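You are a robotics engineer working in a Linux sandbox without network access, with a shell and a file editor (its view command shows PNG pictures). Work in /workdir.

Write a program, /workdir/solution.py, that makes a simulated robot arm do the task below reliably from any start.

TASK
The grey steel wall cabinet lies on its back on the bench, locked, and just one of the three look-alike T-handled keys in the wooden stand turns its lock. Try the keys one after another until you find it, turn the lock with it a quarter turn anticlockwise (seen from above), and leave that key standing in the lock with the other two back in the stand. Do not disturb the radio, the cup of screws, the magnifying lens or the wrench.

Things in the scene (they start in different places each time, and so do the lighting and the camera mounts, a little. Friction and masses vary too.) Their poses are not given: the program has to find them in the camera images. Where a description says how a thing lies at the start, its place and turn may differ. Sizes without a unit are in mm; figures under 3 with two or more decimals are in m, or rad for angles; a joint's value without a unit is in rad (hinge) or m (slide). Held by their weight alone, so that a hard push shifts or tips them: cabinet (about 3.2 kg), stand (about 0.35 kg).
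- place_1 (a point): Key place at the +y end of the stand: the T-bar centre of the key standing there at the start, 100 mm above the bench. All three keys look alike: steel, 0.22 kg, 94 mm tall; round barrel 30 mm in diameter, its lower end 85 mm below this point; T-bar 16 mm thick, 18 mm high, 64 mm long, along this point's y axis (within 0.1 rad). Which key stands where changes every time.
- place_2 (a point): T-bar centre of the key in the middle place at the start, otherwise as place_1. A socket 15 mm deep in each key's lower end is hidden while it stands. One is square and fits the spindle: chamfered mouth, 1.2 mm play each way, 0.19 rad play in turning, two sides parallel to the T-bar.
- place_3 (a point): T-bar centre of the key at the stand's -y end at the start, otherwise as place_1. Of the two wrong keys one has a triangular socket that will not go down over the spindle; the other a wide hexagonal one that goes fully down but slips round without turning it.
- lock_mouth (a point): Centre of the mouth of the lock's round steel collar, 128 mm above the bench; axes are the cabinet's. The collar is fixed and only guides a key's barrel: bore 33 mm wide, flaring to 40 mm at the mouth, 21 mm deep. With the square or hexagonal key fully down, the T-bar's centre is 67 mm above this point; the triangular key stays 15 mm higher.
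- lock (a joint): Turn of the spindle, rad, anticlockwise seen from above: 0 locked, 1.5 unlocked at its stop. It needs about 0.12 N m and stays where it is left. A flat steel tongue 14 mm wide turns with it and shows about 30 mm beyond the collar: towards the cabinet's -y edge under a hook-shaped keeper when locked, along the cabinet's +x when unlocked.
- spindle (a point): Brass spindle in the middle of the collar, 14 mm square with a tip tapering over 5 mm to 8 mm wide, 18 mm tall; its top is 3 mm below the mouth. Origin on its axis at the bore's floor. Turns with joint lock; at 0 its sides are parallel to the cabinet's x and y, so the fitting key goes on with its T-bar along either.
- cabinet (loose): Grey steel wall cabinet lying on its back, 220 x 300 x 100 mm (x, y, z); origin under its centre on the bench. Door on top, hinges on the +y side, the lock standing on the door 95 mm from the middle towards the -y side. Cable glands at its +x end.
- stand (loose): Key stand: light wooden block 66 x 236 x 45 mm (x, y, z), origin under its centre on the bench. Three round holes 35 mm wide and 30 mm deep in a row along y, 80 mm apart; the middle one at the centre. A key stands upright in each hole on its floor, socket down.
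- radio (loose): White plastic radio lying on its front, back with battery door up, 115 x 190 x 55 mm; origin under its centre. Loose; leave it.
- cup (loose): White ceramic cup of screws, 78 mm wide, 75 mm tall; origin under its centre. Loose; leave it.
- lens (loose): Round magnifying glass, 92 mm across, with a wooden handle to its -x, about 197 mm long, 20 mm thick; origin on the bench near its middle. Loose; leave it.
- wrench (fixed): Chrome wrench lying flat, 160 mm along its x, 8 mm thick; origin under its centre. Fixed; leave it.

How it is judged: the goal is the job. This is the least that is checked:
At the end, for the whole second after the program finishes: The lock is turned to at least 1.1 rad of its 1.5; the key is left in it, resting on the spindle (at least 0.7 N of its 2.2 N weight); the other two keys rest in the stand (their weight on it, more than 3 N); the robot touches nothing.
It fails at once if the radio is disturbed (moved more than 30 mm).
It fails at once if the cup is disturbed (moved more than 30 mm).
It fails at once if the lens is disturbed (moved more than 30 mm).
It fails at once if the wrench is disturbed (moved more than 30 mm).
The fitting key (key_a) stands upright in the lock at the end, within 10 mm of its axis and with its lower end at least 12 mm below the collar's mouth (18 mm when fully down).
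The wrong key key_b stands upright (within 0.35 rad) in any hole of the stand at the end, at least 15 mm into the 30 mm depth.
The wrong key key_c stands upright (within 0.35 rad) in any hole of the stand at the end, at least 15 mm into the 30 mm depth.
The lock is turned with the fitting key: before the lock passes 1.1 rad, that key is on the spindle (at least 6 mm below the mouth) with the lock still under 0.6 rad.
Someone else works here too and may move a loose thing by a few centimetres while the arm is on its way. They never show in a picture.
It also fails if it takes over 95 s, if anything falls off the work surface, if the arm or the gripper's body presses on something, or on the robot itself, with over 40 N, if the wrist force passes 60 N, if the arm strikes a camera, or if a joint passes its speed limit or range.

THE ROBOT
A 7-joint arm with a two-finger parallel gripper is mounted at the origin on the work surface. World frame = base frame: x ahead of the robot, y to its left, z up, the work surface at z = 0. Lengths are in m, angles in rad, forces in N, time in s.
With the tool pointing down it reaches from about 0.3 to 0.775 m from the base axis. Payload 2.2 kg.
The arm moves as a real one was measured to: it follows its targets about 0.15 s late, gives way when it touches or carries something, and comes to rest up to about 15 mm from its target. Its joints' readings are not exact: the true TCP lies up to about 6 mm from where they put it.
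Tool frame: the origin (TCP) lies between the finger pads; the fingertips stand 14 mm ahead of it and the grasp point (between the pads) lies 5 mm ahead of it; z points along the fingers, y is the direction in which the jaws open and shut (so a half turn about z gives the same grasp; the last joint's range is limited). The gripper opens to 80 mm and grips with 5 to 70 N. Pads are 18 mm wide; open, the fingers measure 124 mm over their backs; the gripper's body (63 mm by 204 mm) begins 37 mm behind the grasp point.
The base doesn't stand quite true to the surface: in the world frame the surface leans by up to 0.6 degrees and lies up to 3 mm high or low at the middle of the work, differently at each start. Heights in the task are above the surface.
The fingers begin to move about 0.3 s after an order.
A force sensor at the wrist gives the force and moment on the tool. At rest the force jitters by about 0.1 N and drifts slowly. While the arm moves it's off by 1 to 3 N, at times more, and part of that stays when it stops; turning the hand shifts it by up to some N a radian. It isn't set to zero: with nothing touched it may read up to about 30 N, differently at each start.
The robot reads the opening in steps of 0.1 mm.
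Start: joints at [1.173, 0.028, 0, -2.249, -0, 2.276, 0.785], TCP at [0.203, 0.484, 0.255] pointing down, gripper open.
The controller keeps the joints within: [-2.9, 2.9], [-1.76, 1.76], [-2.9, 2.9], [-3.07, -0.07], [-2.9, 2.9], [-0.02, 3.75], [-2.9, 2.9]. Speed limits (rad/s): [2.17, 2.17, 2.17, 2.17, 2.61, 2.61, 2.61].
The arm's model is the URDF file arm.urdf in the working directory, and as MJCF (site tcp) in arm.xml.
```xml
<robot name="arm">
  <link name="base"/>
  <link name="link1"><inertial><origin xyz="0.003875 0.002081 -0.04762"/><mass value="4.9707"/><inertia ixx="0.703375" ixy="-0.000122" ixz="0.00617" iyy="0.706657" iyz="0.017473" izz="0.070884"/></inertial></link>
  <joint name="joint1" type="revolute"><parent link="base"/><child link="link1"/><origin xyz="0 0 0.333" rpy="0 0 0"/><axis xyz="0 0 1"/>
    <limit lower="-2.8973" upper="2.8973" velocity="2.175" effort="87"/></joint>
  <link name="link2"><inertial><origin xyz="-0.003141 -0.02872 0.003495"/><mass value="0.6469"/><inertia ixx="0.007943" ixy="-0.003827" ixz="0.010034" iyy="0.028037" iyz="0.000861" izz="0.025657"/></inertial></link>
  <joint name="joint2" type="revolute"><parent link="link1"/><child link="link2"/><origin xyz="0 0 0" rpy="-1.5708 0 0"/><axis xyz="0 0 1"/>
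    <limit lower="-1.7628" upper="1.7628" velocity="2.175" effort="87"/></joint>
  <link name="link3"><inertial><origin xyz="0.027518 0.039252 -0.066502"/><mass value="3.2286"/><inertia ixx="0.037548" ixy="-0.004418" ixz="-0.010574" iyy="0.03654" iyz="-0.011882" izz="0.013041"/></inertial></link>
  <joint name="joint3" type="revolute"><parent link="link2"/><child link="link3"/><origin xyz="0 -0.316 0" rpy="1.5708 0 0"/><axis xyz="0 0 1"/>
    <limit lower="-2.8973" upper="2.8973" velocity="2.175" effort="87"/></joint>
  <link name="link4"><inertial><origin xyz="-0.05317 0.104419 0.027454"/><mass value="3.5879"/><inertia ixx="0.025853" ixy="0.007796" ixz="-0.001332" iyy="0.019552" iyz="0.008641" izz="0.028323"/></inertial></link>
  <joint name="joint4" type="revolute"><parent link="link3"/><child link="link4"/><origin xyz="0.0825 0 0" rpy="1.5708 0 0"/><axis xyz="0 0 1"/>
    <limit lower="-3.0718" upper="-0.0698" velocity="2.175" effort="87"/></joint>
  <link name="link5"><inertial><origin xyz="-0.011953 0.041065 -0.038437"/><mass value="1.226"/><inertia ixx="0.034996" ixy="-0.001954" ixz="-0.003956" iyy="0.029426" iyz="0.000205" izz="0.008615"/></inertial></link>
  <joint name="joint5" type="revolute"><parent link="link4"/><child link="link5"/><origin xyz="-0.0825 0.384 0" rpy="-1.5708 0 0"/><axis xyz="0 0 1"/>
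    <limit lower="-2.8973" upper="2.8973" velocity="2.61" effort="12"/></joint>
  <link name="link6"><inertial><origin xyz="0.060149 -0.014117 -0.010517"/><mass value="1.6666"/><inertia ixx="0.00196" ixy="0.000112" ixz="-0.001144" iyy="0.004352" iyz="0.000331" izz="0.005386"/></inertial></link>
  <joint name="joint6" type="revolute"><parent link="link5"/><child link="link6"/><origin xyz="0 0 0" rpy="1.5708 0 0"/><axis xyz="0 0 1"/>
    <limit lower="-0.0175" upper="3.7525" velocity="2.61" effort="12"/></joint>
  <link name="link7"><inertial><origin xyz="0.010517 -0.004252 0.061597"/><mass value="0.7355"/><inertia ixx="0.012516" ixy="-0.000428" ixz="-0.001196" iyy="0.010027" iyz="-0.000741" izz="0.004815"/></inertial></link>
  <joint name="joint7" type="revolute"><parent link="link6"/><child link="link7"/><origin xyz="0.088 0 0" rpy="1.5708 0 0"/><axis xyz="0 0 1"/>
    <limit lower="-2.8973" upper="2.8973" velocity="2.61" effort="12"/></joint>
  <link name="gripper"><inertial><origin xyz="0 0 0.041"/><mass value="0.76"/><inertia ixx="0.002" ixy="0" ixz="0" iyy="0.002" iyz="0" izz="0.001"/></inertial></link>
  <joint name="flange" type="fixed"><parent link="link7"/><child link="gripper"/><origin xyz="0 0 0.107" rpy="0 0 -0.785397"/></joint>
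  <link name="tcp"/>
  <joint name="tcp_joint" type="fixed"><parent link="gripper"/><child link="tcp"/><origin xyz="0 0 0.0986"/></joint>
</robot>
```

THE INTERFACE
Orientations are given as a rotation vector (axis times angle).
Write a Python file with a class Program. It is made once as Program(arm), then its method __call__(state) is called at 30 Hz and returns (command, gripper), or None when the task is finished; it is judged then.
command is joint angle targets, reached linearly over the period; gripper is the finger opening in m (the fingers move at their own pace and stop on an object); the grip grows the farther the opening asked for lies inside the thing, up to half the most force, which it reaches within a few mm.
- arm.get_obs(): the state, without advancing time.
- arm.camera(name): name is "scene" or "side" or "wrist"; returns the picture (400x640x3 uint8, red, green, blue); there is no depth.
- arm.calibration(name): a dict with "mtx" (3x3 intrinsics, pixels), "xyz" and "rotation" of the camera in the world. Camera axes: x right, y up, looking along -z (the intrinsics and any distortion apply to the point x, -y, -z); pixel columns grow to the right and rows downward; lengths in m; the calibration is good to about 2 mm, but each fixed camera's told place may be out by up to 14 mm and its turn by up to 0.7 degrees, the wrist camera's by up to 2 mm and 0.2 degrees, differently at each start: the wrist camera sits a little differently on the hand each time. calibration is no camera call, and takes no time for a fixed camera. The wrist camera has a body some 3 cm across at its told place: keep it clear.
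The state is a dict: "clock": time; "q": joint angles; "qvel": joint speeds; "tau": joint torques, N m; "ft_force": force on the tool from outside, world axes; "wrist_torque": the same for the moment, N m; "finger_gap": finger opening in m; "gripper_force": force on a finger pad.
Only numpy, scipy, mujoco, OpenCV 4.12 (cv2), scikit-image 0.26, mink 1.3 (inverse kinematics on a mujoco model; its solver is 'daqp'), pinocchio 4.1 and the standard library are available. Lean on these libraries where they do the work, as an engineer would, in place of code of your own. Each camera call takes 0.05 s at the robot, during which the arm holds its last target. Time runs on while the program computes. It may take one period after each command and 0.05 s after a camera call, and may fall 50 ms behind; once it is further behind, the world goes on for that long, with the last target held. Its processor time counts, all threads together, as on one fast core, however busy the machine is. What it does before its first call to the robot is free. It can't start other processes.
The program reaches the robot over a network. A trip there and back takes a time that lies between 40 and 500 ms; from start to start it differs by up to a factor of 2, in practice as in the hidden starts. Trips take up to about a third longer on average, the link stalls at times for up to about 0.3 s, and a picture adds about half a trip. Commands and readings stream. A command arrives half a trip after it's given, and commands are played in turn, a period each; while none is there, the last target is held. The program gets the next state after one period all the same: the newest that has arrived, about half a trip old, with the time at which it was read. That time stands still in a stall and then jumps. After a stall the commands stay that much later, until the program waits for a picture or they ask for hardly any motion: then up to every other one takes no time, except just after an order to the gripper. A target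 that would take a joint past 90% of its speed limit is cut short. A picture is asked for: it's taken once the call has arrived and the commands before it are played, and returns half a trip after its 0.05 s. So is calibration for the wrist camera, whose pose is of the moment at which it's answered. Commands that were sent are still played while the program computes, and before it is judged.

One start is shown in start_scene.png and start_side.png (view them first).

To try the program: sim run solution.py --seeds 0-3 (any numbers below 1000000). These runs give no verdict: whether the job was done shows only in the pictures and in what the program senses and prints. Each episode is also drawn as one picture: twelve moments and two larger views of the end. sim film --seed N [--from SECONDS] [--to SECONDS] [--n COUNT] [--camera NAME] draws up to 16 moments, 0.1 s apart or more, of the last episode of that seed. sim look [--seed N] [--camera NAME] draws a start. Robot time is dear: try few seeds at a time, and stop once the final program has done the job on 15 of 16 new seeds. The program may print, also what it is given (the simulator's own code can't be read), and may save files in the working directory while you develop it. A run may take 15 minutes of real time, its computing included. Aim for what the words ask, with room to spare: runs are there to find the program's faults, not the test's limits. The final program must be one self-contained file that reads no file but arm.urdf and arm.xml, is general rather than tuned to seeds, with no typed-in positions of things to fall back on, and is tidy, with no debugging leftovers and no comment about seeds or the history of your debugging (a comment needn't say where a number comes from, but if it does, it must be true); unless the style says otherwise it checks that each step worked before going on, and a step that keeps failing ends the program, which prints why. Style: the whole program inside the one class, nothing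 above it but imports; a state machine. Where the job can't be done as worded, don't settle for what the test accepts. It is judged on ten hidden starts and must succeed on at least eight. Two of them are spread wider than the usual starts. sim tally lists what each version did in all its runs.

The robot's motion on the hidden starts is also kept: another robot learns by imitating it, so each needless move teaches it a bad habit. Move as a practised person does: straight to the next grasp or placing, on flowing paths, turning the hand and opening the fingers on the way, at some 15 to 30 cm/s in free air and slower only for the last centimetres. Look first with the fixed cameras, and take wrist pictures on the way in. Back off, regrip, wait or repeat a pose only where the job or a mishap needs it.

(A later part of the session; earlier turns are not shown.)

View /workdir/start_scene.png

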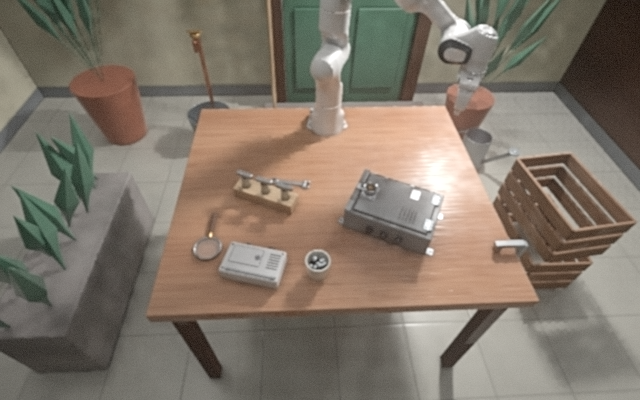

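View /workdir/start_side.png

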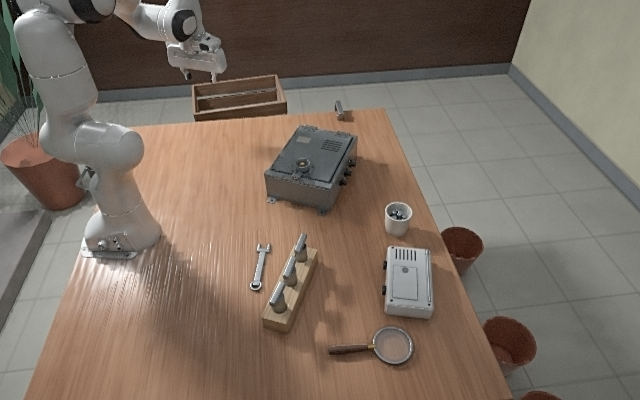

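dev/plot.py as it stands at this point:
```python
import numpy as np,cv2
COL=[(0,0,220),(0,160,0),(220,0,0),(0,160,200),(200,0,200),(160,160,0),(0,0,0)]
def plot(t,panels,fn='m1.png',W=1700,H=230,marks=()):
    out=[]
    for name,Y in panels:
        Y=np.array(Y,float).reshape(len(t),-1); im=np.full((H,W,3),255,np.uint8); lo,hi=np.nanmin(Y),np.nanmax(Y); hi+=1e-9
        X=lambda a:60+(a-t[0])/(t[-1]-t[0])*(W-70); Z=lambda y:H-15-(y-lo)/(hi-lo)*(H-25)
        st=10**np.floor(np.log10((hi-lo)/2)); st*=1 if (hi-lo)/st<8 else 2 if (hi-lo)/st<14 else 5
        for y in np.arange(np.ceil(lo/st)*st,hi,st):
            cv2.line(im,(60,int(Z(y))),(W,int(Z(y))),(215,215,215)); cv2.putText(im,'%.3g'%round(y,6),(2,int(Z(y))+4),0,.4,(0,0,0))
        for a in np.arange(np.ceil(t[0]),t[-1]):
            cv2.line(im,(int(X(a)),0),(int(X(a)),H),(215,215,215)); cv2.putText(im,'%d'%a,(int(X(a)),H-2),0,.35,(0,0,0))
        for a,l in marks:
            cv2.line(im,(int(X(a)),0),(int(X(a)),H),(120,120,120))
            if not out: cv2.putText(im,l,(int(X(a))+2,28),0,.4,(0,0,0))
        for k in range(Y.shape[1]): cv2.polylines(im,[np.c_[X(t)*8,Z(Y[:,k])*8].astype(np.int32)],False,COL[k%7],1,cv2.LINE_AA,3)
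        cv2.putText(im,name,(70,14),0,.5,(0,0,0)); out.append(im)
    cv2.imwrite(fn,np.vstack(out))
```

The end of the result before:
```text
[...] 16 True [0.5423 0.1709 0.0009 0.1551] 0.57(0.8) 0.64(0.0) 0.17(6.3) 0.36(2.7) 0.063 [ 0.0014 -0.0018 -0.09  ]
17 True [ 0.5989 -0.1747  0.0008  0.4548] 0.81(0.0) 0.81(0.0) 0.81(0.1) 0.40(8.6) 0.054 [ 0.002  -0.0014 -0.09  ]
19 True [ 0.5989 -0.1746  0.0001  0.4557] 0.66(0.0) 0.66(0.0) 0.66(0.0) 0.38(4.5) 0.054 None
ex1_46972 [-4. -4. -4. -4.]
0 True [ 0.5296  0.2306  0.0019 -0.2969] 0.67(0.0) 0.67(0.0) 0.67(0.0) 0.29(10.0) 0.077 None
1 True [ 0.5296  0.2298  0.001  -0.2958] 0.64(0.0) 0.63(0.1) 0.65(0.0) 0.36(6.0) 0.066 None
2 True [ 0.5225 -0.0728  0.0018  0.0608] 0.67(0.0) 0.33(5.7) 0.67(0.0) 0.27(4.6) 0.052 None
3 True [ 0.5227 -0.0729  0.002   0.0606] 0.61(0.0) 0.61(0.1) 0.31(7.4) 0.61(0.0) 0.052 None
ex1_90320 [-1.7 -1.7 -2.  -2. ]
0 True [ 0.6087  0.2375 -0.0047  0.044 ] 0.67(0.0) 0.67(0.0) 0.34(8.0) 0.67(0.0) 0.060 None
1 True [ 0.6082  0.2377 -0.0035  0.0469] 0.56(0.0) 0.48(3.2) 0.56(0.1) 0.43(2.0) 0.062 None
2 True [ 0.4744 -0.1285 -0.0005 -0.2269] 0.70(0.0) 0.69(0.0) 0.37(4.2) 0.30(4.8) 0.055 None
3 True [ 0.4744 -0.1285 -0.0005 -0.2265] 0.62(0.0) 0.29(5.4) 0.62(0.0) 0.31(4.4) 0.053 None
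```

```bash
cd /workdir; cat > dev/wrap_tail.py <<'E'

import pickle as _pk
_Inner = Program
class _Arm:
    def __init__(s, arm, o): s.a, s.o = arm, o
    def get_obs(s): return s.a.get_obs()
    def calibration(s, n):
        c = s.a.calibration(n); s.o.cal[n] = c; return c
    def camera(s, n):
        im = s.a.camera(n)
        s.o.pics.append(dict(im=im, cam=n, st=s.a.get_obs(), label=s.o.state.__name__, k=len(s.o.log), key_end=None if s.o.key_end is None else s.o.key_end.copy(), i=s.o.to_try[0], stand0=s.o.stand, lock0=s.o.lock)); return im
class Program(_Inner):
    def __init__(s, arm):
        s.log, s.pics, s.cal, s.last = [], [], {}, None
        super().__init__(_Arm(arm, s))
    def __call__(s, obs):
        out = super().__call__(obs); name = s.state.__name__
        if name != s.last: print('%.1f %s' % (obs['clock'], name), end=' | '); s.last = name
        if out is not None: s.log.append(dict(obs, cmd=out[0], g=out[1], x=s.target.copy(), pose=s.pose.copy(), label=name, stand=s.stand, lock=s.lock, key_end=None if s.key_end is None else s.key_end.copy()))
        if out is None or len(s.log) % 900 == 0:
            tag = '%05d' % (int(abs(s.cal['scene']['xyz'][0]) * 1e7) % 100000)
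            for p in s.pics: p['c'] = s.cal[p['cam']]
            _pk.dump(dict(log=s.log, pics=s.pics, mount=s.mount), open(f'/workdir/dev/data/run_{tag}.pk', 'wb'))
            if out is None: print('tag', tag)
        return out
E
cat > dev/go.sh <<'E'
cd /workdir; cat solution.py dev/wrap_tail.py > dev/logged.py; sim run dev/logged.py --seeds $1
E
bash dev/go.sh 0-2
```

```text
seed 0: stopped at 95.01 s: out of time (95.01 s, 0.96 s of it while the program computed)
  peaks (forces smoothed over 0.04 s; joint_speed as a share of its limit): {'wrist_N': 13.71, 'joint_speed': 0.4}
  printed:
    0.0 view_key | 3.0 grasp | 5.2 view_lock | 7.2 insert | 8.8 turn | key 1 does not turn the lock
    9.7 view_hole | 11.6 put_back | 14.3 grasp | 15.6 view_lock | 17.8 insert | key 2 stays 17 mm high
    19.4 view_hole | 21.6 put_back | 24.4 grasp | 25.9 view_lock | 28.7 insert | 30.3 turn | key 3 does not turn the lock
    33.4 view_hole | 36.0 put_back | 38.7 grasp | 40.5 view_lock | 42.4 insert | 44.0 turn | key 1 does not turn the lock
    45.0 view_hole | 46.9 put_back | 49.6 grasp | 51.0 view_lock | 53.1 insert | key 2 stays 17 mm high
    54.6 view_hole | 56.7 put_back | 59.3 grasp | 60.7 view_lock | 63.1 insert | 64.7 turn | key 3 does not turn the lock
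    66.8 view_hole | 69.4 put_back | 72.2 grasp | trying again: the fingers did not get hold of the T-bar
    73.8 view_key | 75.2 grasp | 77.4 view_lock | 79.3 insert | 81.1 turn | key 1 does not turn the lock
    82.1 view_hole | 83.9 put_back | 86.5 grasp | 87.9 view_lock | 90.0 insert | key 2 stays 17 mm high
    91.5 view_hole | 93.9 put_back | 
seed 1: stopped at 95.01 s: out of time (95.01 s, 0.96 s of it while the program computed)
  peaks (forces smoothed over 0.04 s; joint_speed as a share of its limit): {'wrist_N': 12.68, 'joint_speed': 0.4}
  printed:
    0.0 view_key | 3.1 grasp | 5.3 view_lock | 7.4 insert | 9.1 turn | key 1 does not turn the lock
    10.7 view_hole | 13.0 put_back | 15.6 grasp | 17.0 view_lock | 19.5 insert | 21.0 turn | key 2 does not turn the lock
    21.9 view_hole | 24.4 put_back | 27.0 grasp | 28.5 view_lock | 31.2 insert | key 3 stays 16 mm high
    32.7 view_hole | 35.3 put_back | 37.9 grasp | 39.7 view_lock | 42.0 insert | key 1 stays 10 mm high
    43.7 view_hole | 45.8 put_back | 48.4 grasp | 49.7 view_lock | 52.2 insert | 53.7 turn | key 2 does not turn the lock
    54.6 view_hole | 57.1 put_back | 59.7 grasp | 61.0 view_lock | 63.7 insert | key 3 stays 16 mm high
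    65.2 view_hole | 67.8 put_back | 70.5 grasp | 72.2 view_lock | 74.6 insert | key 1 stays 10 mm high
    76.2 view_hole | 78.3 put_back | 80.9 grasp | 82.2 view_lock | 84.8 insert | 86.3 turn | key 2 does not turn the lock
    87.2 view_hole | 89.7 put_back | 92.3 grasp | 93.6 view_lock | 
seed 2: ran (82.81 s, 0.85 s of it while the program computed)
  peaks (forces smoothed over 0.04 s; joint_speed as a share of its limit): {'wrist_N': 14.28, 'joint_speed': 0.4}
  printed:
    0.0 view_key | 3.5 grasp | trying again: the fingers did not get hold of the T-bar
    5.6 view_key | 6.8 grasp | 8.8 view_lock | 10.8 insert | 12.5 turn | key 1 does not turn the lock
    13.4 view_hole | 15.4 put_back | 18.1 grasp | 19.6 view_lock | 21.8 insert | 23.4 turn | key 2 does not turn the lock
    26.5 view_hole | 29.1 put_back | 32.1 grasp | 33.6 view_lock | 36.1 insert | key 3 stays 17 mm high
    37.8 view_hole | 40.5 put_back | 43.1 grasp | trying again: the fingers did not get hold of the T-bar
    44.9 view_key | 46.2 grasp | 48.3 view_lock | 50.2 insert | 51.8 turn | key 1 does not turn the lock
    52.6 view_hole | 54.6 put_back | 57.2 grasp | 58.5 view_lock | 60.7 insert | 62.4 turn | key 2 does not turn the lock
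    64.2 view_hole | 66.6 put_back | 69.2 grasp | 70.6 view_lock | 73.0 insert | key 3 stays 18 mm high
    74.5 view_hole | 77.0 put_back | 79.6 grasp | giving up: the fingers did not get hold of the T-bar
    tag 94459
seed 0 drawn, picture: /workdir/pics/film_21_0.png
seed 1 drawn, picture: /workdir/pics/film_21_1.png
seed 2 drawn, picture: /workdir/pics/film_21_2.png
3 run
```

```bash
cd /workdir; cat > dev/pt.py <<'E'
import sys,pickle;from plot import *
L=pickle.load(open(sys.argv[1],'rb'))['log']
L=[l for l in L if float(sys.argv[2])<l['clock']<float(sys.argv[3])]
g=lambda k:np.array([l[k] for l in L]); t=g('clock')
mk=[(b['clock'],b['label']) for a,b in zip(L,L[1:]) if a['label']!=b['label']]
plot(t,[('z',np.c_[g('x')[:,2],g('pose')[:,2]]),('yaw',np.c_[g('x')[:,3],g('pose')[:,3]]),('p-x mm',np.clip((g('pose')-g('x'))[:,:3]*1e3,-8,8)),('F',np.clip(g('ft_force')-g('ft_force')[0],-15,15)),('Txy',np.clip(g('wrist_torque')-g('wrist_torque')[0],-1,1)[:,:2]),('Tz',(g('wrist_torque')-g('wrist_torque')[0])[:,2]),('gap, gripf',np.c_[g('finger_gap')*1e3,g('gripper_force')])],marks=mk)
E
python dev/pt.py dev/data/run_46972.pk 25 35; mv m1.png m2.png;  python dev/pt.py dev/data/run_90320.pk 5 23
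```

View /workdir/m2.png

View /workdir/m1.png

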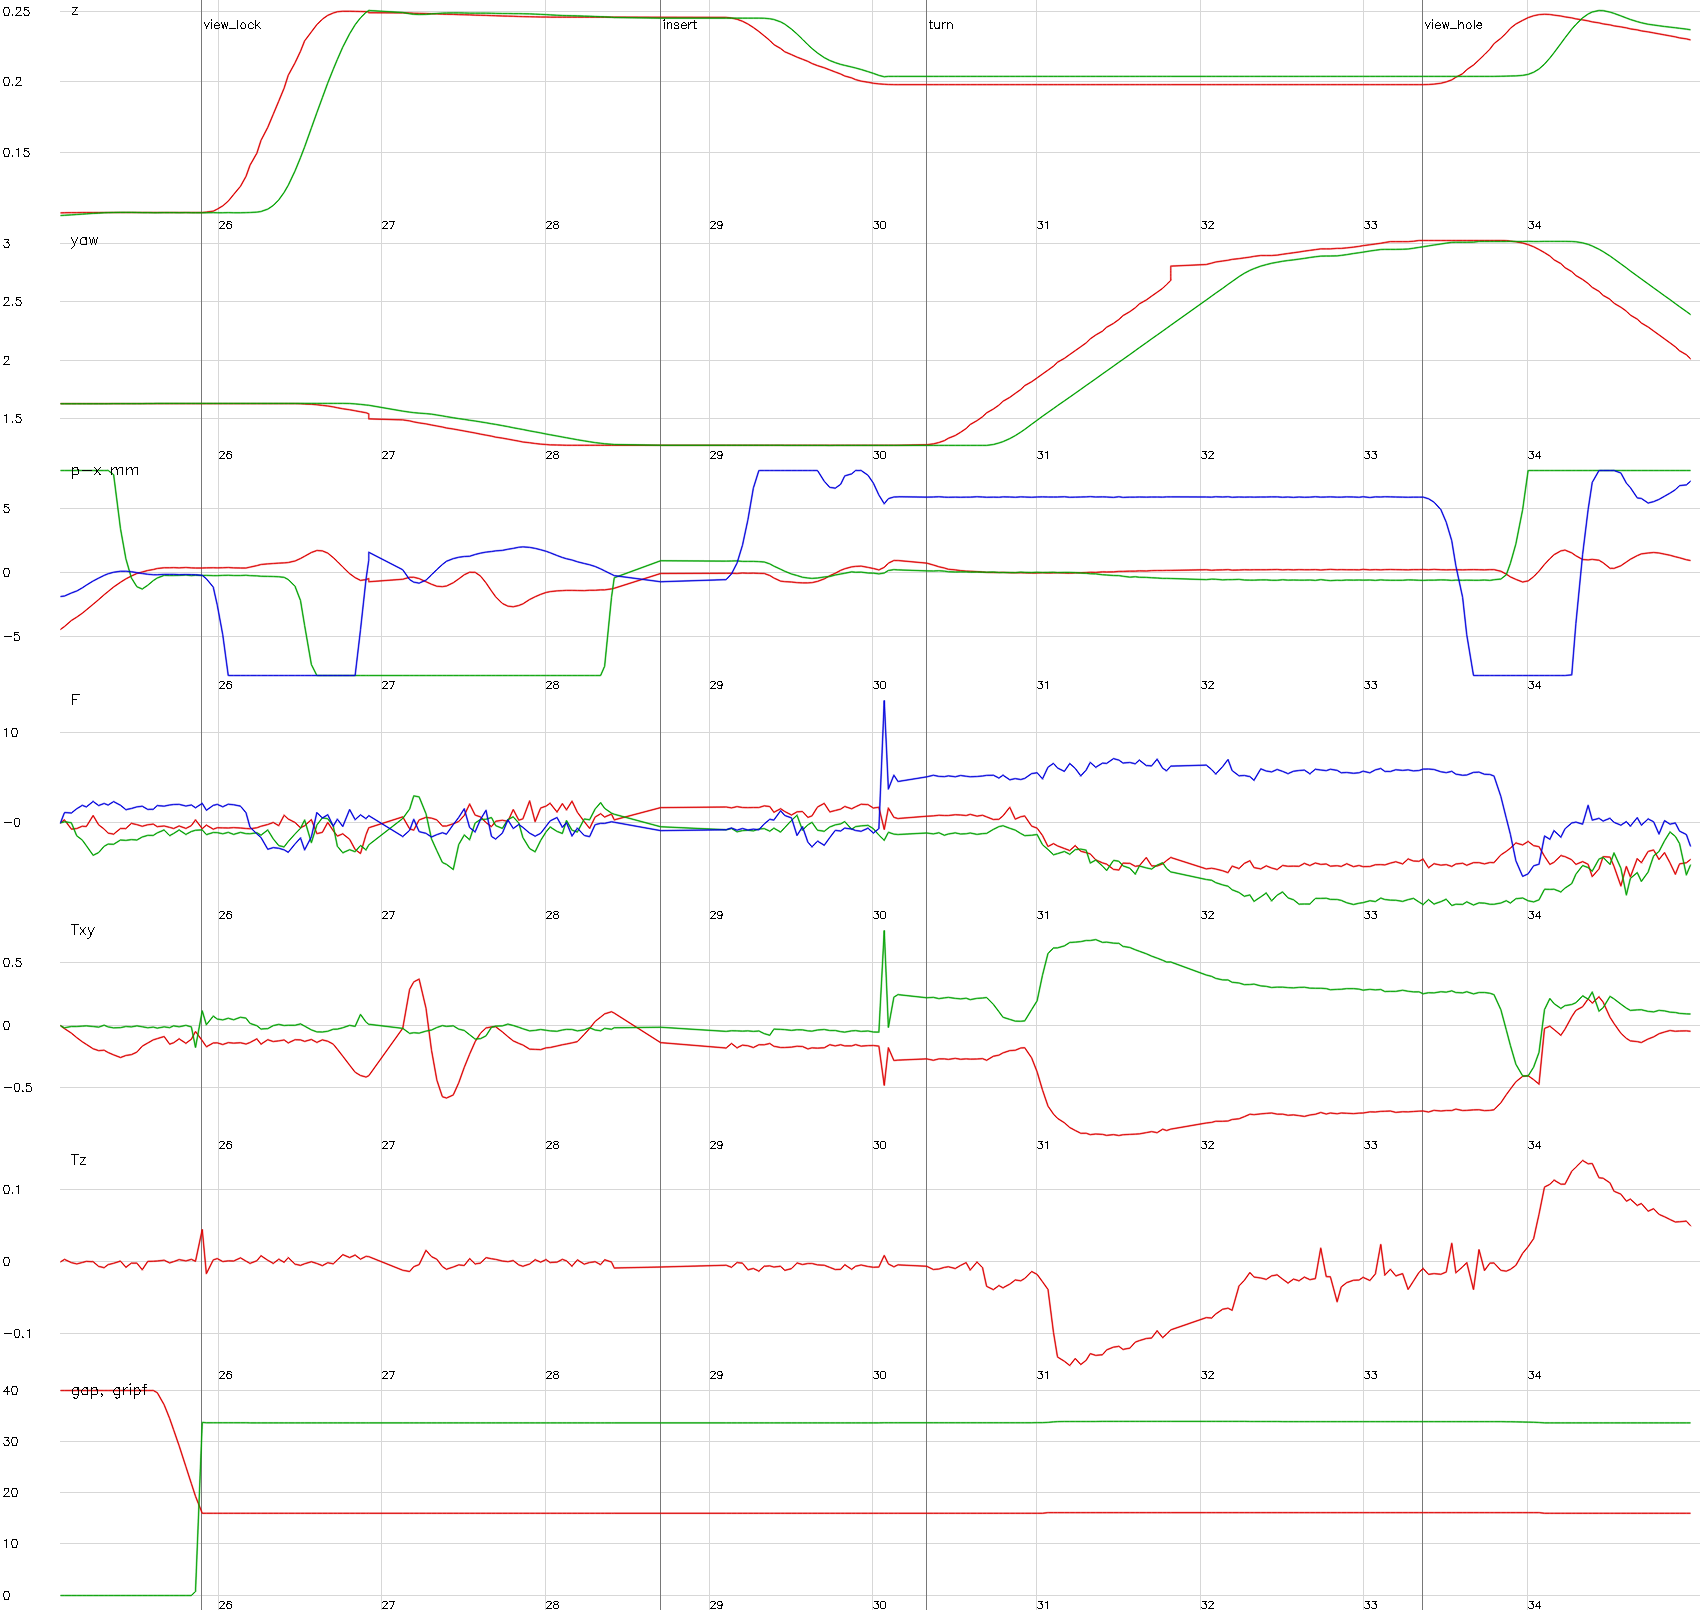

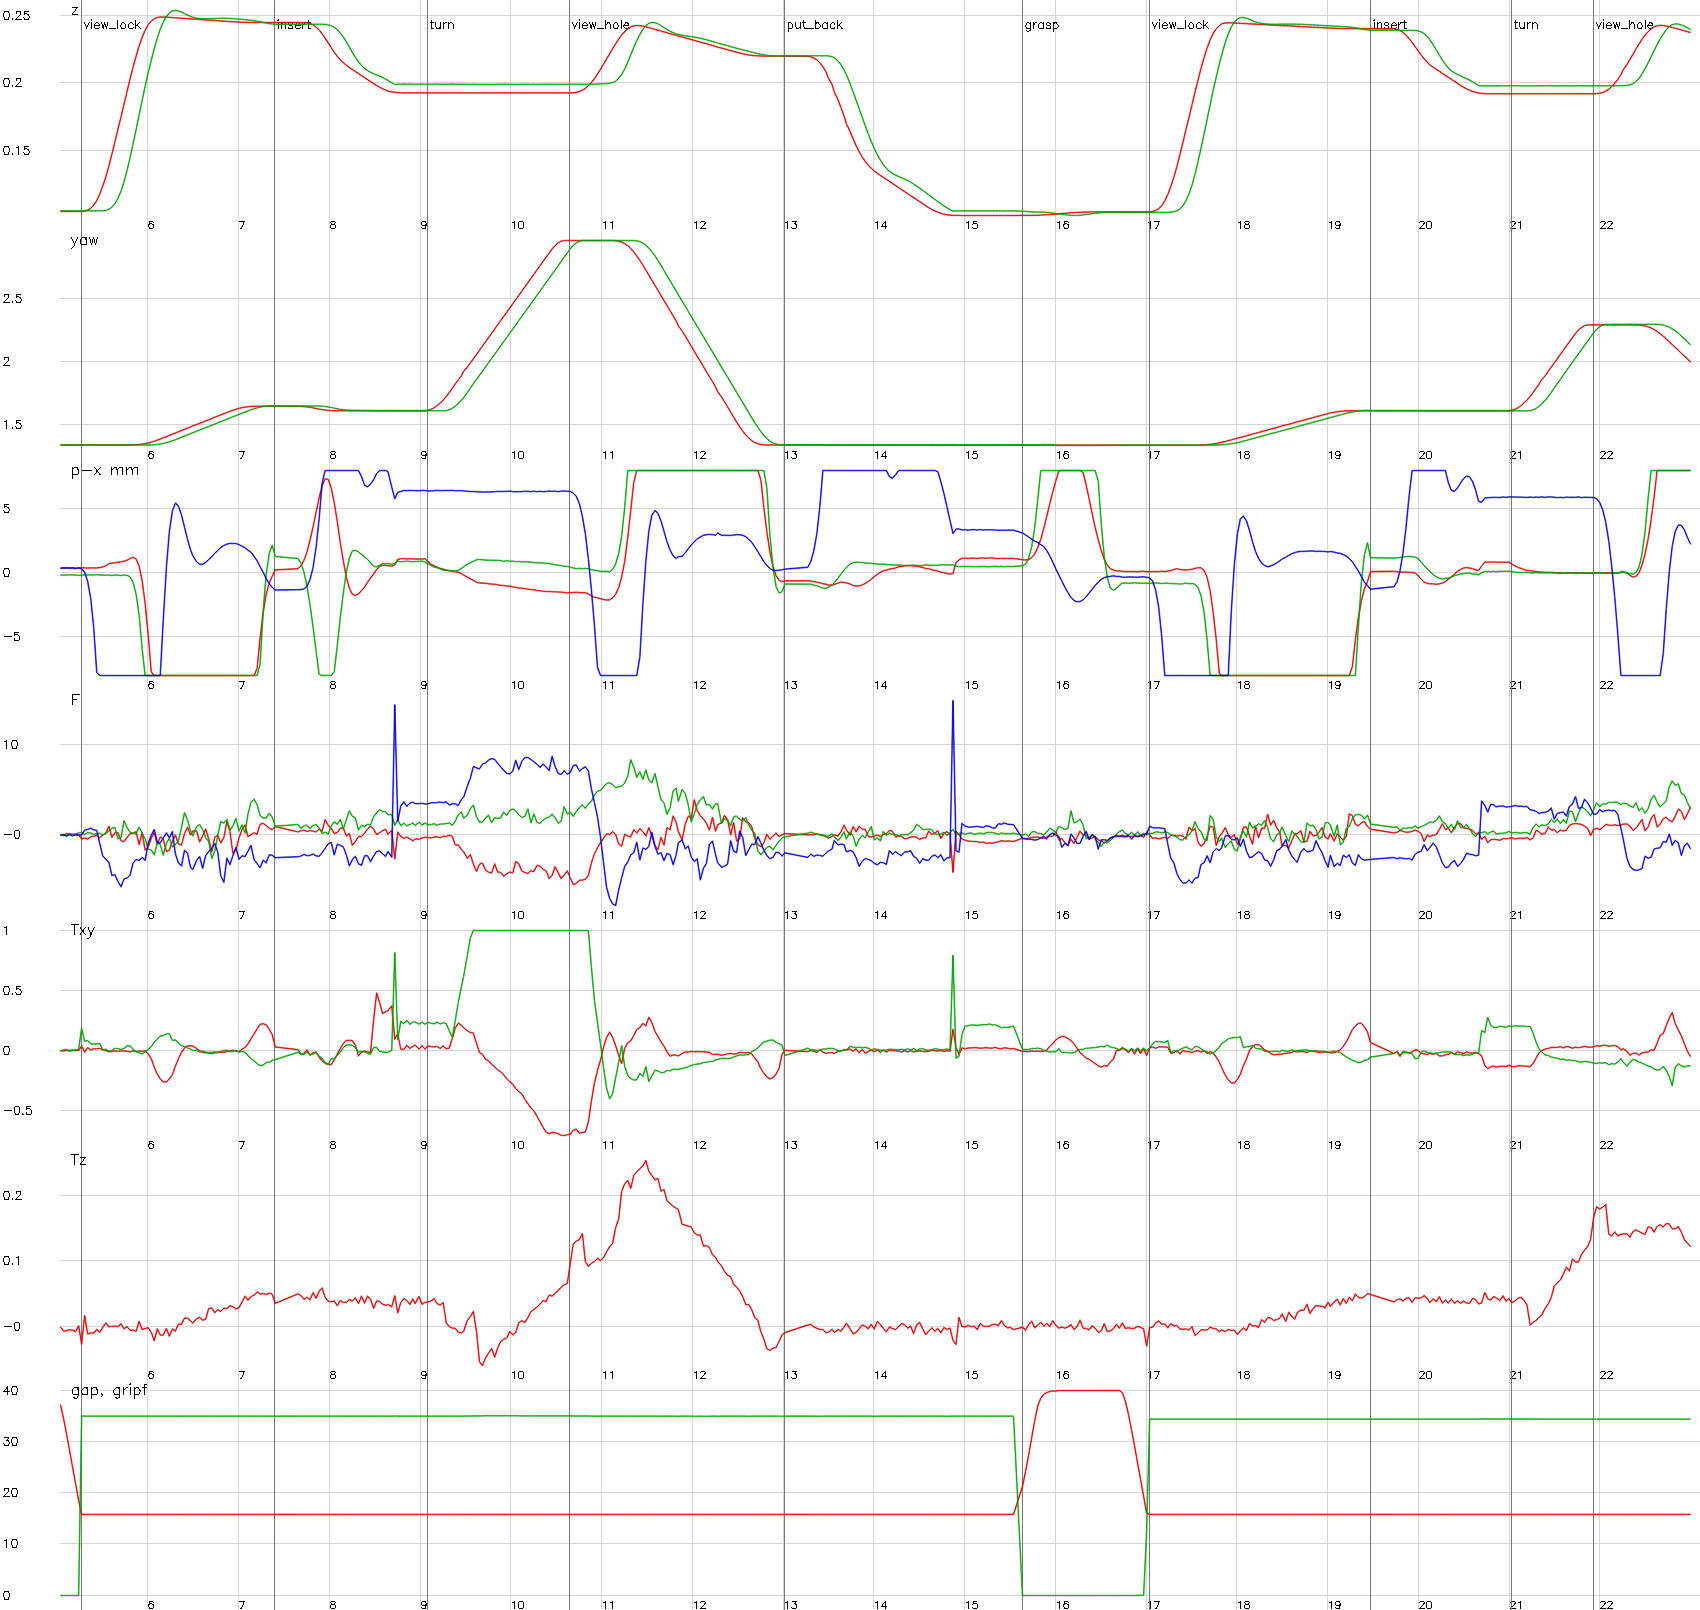

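```bash
cd /workdir; cat > dev/turns.py <<'E'
import sys,pickle,itertools,cv2,numpy as np
np.set_printoptions(precision=1,suppress=True,linewidth=170)
rows=[]
for f in sys.argv[1:]:
    L=pickle.load(open(f,'rb'))['log'];im=np.full((420,1500,3),255,np.uint8);n=0
    from plot import COL
    for y in np.arange(-.2,1.3,.1): cv2.line(im,(0,int(350-y*280)),(1500,int(350-y*280)),(220,220,220));cv2.putText(im,'%.1f'%y,(0,int(350-y*280)),0,.4,(0,0,0))
    for x in np.arange(0,2,.1): cv2.line(im,(int(40+x*750),0),(int(40+x*750),420),(220,220,220));cv2.putText(im,'%.1f'%x,(int(40+x*750),415),0,.4,(0,0,0))
    cv2.putText(im,f,(300,15),0,.5,(0,0,0));print(f)
    for lab,G in itertools.groupby(L,lambda l:l['label']):
        G=list(G);g=lambda k:np.array([l[k] for l in G]);e=G[-1]
        if lab=='turn':
            a=g('pose')[:,3]-G[0]['pose'][3]
            for y in(-g('tau')[:,6]*-1,G[0]['wrist_torque'][2]-g('wrist_torque')[:,2]): cv2.polylines(im,[np.c_[40+a*750,350-np.abs(y)*280 if y.mean()<-.3 else 350-y*280].astype(np.int32)],False,COL[n%7],1,cv2.LINE_AA)
            n+=1
        if lab in('insert','put_back'):
            e=[l for l in G if l['key_end'] is not None][-1];F=g('ft_force')-G[0]['ft_force']
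            seat=(e['lock'][2]+.11 if lab=='insert' else e['stand'][2]+.015)-e['key_end'][2]
            print('  %.1f'%e['clock'],lab,'left %.1f'%(1e3*(e['pose'][2]-seat)),'xy',1e3*(e['pose']-e['x'])[:2],'F',e['ft_force']-G[0]['ft_force'],'maxFxy %.1f'%np.linalg.norm(F[:,:2],axis=1).max(),'end',e['key_end']*1e3,'obj',e['lock' if lab=='insert' else 'stand']*1e3)
    rows.append(im)
cv2.imwrite('m2.png',np.vstack(rows))
E
python dev/turns.py dev/data/run_*; python dev/pt.py dev/data/run_94459.pk 2.5 9.5
```

View /workdir/m2.png

View /workdir/m1.png

```text
dev/data/run_46972.pk
  8.8 insert left 2.0 xy [0.8 0.7] F [-1.1 -0.3  3.8] maxFxy 2.2 end [  0.    0.  -90.3] obj [ 529.7  230.1    1.2 -296.6]
  13.7 put_back left -0.8 xy [0.6 0.4] F [-0.1  1.2  2.1] maxFxy 3.6 end [  0.4  -0.  -90.3] obj [522.6 -73.    2.8  60.5]
  19.4 insert left 16.6 xy [1.1 0.4] F [-2.8 -1.8 14.5] maxFxy 6.0 end [  0.   0. -90.] obj [ 529.8  230.1    1.4 -295.6]
  23.7 put_back left 0.5 xy [0.9 0.4] F [-0.6 -1.   4.9] maxFxy 3.2 end [ -0.8  -0.3 -90. ] obj [522.8 -73.2   2.2  61. ]
  30.1 insert left 2.9 xy [1.  0.2] F [-1.2 -0.9  5.4] maxFxy 2.9 end [  0.    0.  -89.9] obj [ 529.8  230.2    1.4 -295.9]
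  38.2 put_back left 0.3 xy [ 0.8 -0.4] F [-0.4 -0.3  2.8] maxFxy 2.9 end [  0.4  -0.  -89.9] obj [522.8 -73.5   1.9  61.2]
  43.9 insert left 1.6 xy [1.  0.2] F [-1.  -0.3  4.8] maxFxy 3.8 end [  0.    0.  -90.1] obj [ 529.9  230.     1.5 -296.4]
  49.1 put_back left -1.0 xy [0.5 0.5] F [-0.5 -0.1  2.1] maxFxy 2.8 end [ -0.3   1.2 -90.1] obj [522.7 -72.9   2.8  61.3]
  54.6 insert left 16.8 xy [1.  0.1] F [-2.6 -1.7 14.5] maxFxy 3.6 end [  0.    0.  -90.1] obj [ 530.   229.7    1.4 -296.5]
  58.8 put_back left 0.4 xy [1.2 0.1] F [-0.6  0.8  3.7] maxFxy 4.8 end [  0.4  -0.4 -90.1] obj [522.9 -72.7   2.4  61.9]
  63.6 insert left 44.5 xy [0.  0.7] F [-0.2 -0.7 -0.6] maxFxy 0.8 end [  0.    0.  -89.8] obj [ 529.8  230.2    1.4 -296.2]
dev/data/run_90320.pk
  9.1 insert left 3.4 xy [1.1 0.8] F [-1.2  0.3  6. ] maxFxy 3.6 end [  0.    0.  -90.4] obj [608.7 237.4  -4.5  44. ]
  15.1 put_back left 0.3 xy [1.1 0.5] F [-0.9  0.3  3. ] maxFxy 4.4 end [ -0.9   0.2 -90.4] obj [ 474.4 -128.4   -0.3 -227.6]
  21.0 insert left 2.9 xy [0.8 0.1] F [-1.  -0.8  5.9] maxFxy 1.9 end [  0.    0.  -89.7] obj [608.8 237.1  -4.5  43.9]
  26.5 put_back left 0.2 xy [ 1.1 -0.1] F [-0.3 -0.5  3. ] maxFxy 1.9 end [  0.6   1.  -89.7] obj [ 474.7 -128.6   -0.5 -226.2]
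  32.7 insert left 16.4 xy [1.1 0.3] F [-2.6 -1.9 13.9] maxFxy 4.0 end [  0.    0.  -90.4] obj [608.8 237.2  -4.5  44.8]
  37.4 put_back left 0.1 xy [ 1.1 -0. ] F [-0.2  1.6  3. ] maxFxy 3.7 end [ -0.3  -0.5 -90.4] obj [ 474.7 -128.5   -0.6 -226.2]
  43.6 insert left 9.5 xy [-0.2  1. ] F [-2.3 -0.1 11.5] maxFxy 2.6 end [  0.    0.  -90.4] obj [608.8 237.4  -4.5  45.8]
  47.9 put_back left -0.7 xy [0.9 0.4] F [0.  0.8 2.5] maxFxy 2.2 end [  0.1  -0.4 -90.4] obj [ 474.5 -128.2    0.1 -227. ]
  53.7 insert left 3.0 xy [0.8 0. ] F [-1.8 -0.6  6.1] maxFxy 2.1 end [  0.    0.  -89.7] obj [608.8 237.1  -4.5  44.1]
  59.2 put_back left 0.6 xy [ 1.2 -0. ] F [-0.8 -0.1  3.2] maxFxy 1.8 end [  0.1  -0.4 -89.7] obj [ 474.6 -128.7   -0.6 -226.5]
  65.1 insert left 16.0 xy [ 0.4 -0.1] F [-2.7 -1.7 12.2] maxFxy 4.0 end [  0.    0.  -90.4] obj [608.8 237.2  -4.5  45.3]
  69.9 put_back left -0.2 xy [ 1.  -0.1] F [-0.3  1.   2.8] maxFxy 2.3 end [  1.3  -0.5 -90.4] obj [ 474.8 -128.5   -0.4 -226.1]
  76.2 insert left 9.7 xy [-0.1  1. ] F [-2.6  0.4 11.8] maxFxy 2.6 end [  0.    0.  -90.4] obj [608.8 237.3  -4.5  45.2]
  80.4 put_back left -0.3 xy [1.  0.5] F [-0.1  0.3  2.7] maxFxy 1.9 end [  0.1  -0.4 -90.4] obj [ 474.5 -128.2   -0.1 -227.3]
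  86.3 insert left 3.0 xy [0.7 0.3] F [-0.8 -0.5  6.3] maxFxy 1.4 end [  0.    0.  -89.7] obj [608.8 237.5  -4.5  46. ]
  91.8 put_back left 0.5 xy [1.2 0. ] F [-0.8 -0.2  3.8] maxFxy 2.5 end [  0.1  -0.4 -89.7] obj [ 474.7 -128.6   -0.6 -226.2]
dev/data/run_94459.pk
  12.5 insert left 2.2 xy [1.  0.6] F [-0.9 -0.6  5. ] maxFxy 1.8 end [  0.    0.  -90.3] obj [ 569.2   97.8   -3.1 -267.9]
  17.5 put_back left -0.5 xy [0.5 0.1] F [ 0.  -0.5  2.8] maxFxy 5.3 end [ -0.3  -0.5 -90.3] obj [ 575.3 -219.8   -2.1 -283.3]
  23.4 insert left 3.2 xy [ 1.1 -0.1] F [-1.2 -0.6  6.6] maxFxy 3.7 end [  0.    0.  -89.9] obj [ 569.3   97.6   -3.1 -269.2]
  31.3 put_back left 0.2 xy [-0.1 -0.3] F [-4.2  0.2 21. ] maxFxy 4.2 end [  0.    0.  -89.9] obj [ 575.3 -220.3   -2.4 -284.1]
  37.6 insert left 17.4 xy [1.5 0. ] F [-2.  -1.9 16.6] maxFxy 2.8 end [  0.    0.  -89.6] obj [ 569.3   97.9   -3.  -268.8]
  42.6 put_back left 0.4 xy [ 0.6 -0.3] F [-0.5 -0.7  3.4] maxFxy 2.9 end [  0.6  -0.7 -89.6] obj [ 575.6 -220.3   -2.8 -285.1]
  51.7 insert left 1.4 xy [ 1. -0.] F [-0.5 -1.2  4.4] maxFxy 3.2 end [  0.    0.  -91.3] obj [ 569.4   97.1   -3.1 -270.9]
  56.7 put_back left -1.1 xy [ 0.2 -0.1] F [-0.4  0.   1.7] maxFxy 2.3 end [  0.3   1.8 -91.3] obj [ 575.4 -219.6   -2.1 -283.1]
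  62.3 insert left 3.1 xy [1.3 0.6] F [-2.9  0.3  8.1] maxFxy 3.2 end [  0.    0.  -89.6] obj [ 569.5   97.    -3.  -269.7]
  68.7 put_back left 0.3 xy [0.7 0.1] F [-0.4 -0.   2.6] maxFxy 6.0 end [ -0.9   0.2 -89.6] obj [ 575.4 -220.2   -2.4 -284.1]
  74.4 insert left 17.7 xy [1.9 0.4] F [-2.2 -0.9 14.3] maxFxy 5.8 end [  0.    0.  -89.8] obj [ 569.5   97.    -3.  -270.5]
  79.0 put_back left 0.5 xy [ 0.7 -0. ] F [-0.2 -0.6  3.2] maxFxy 6.4 end [ -1.3   0.1 -89.8] obj [ 575.6 -220.4   -2.8 -285.3]
```

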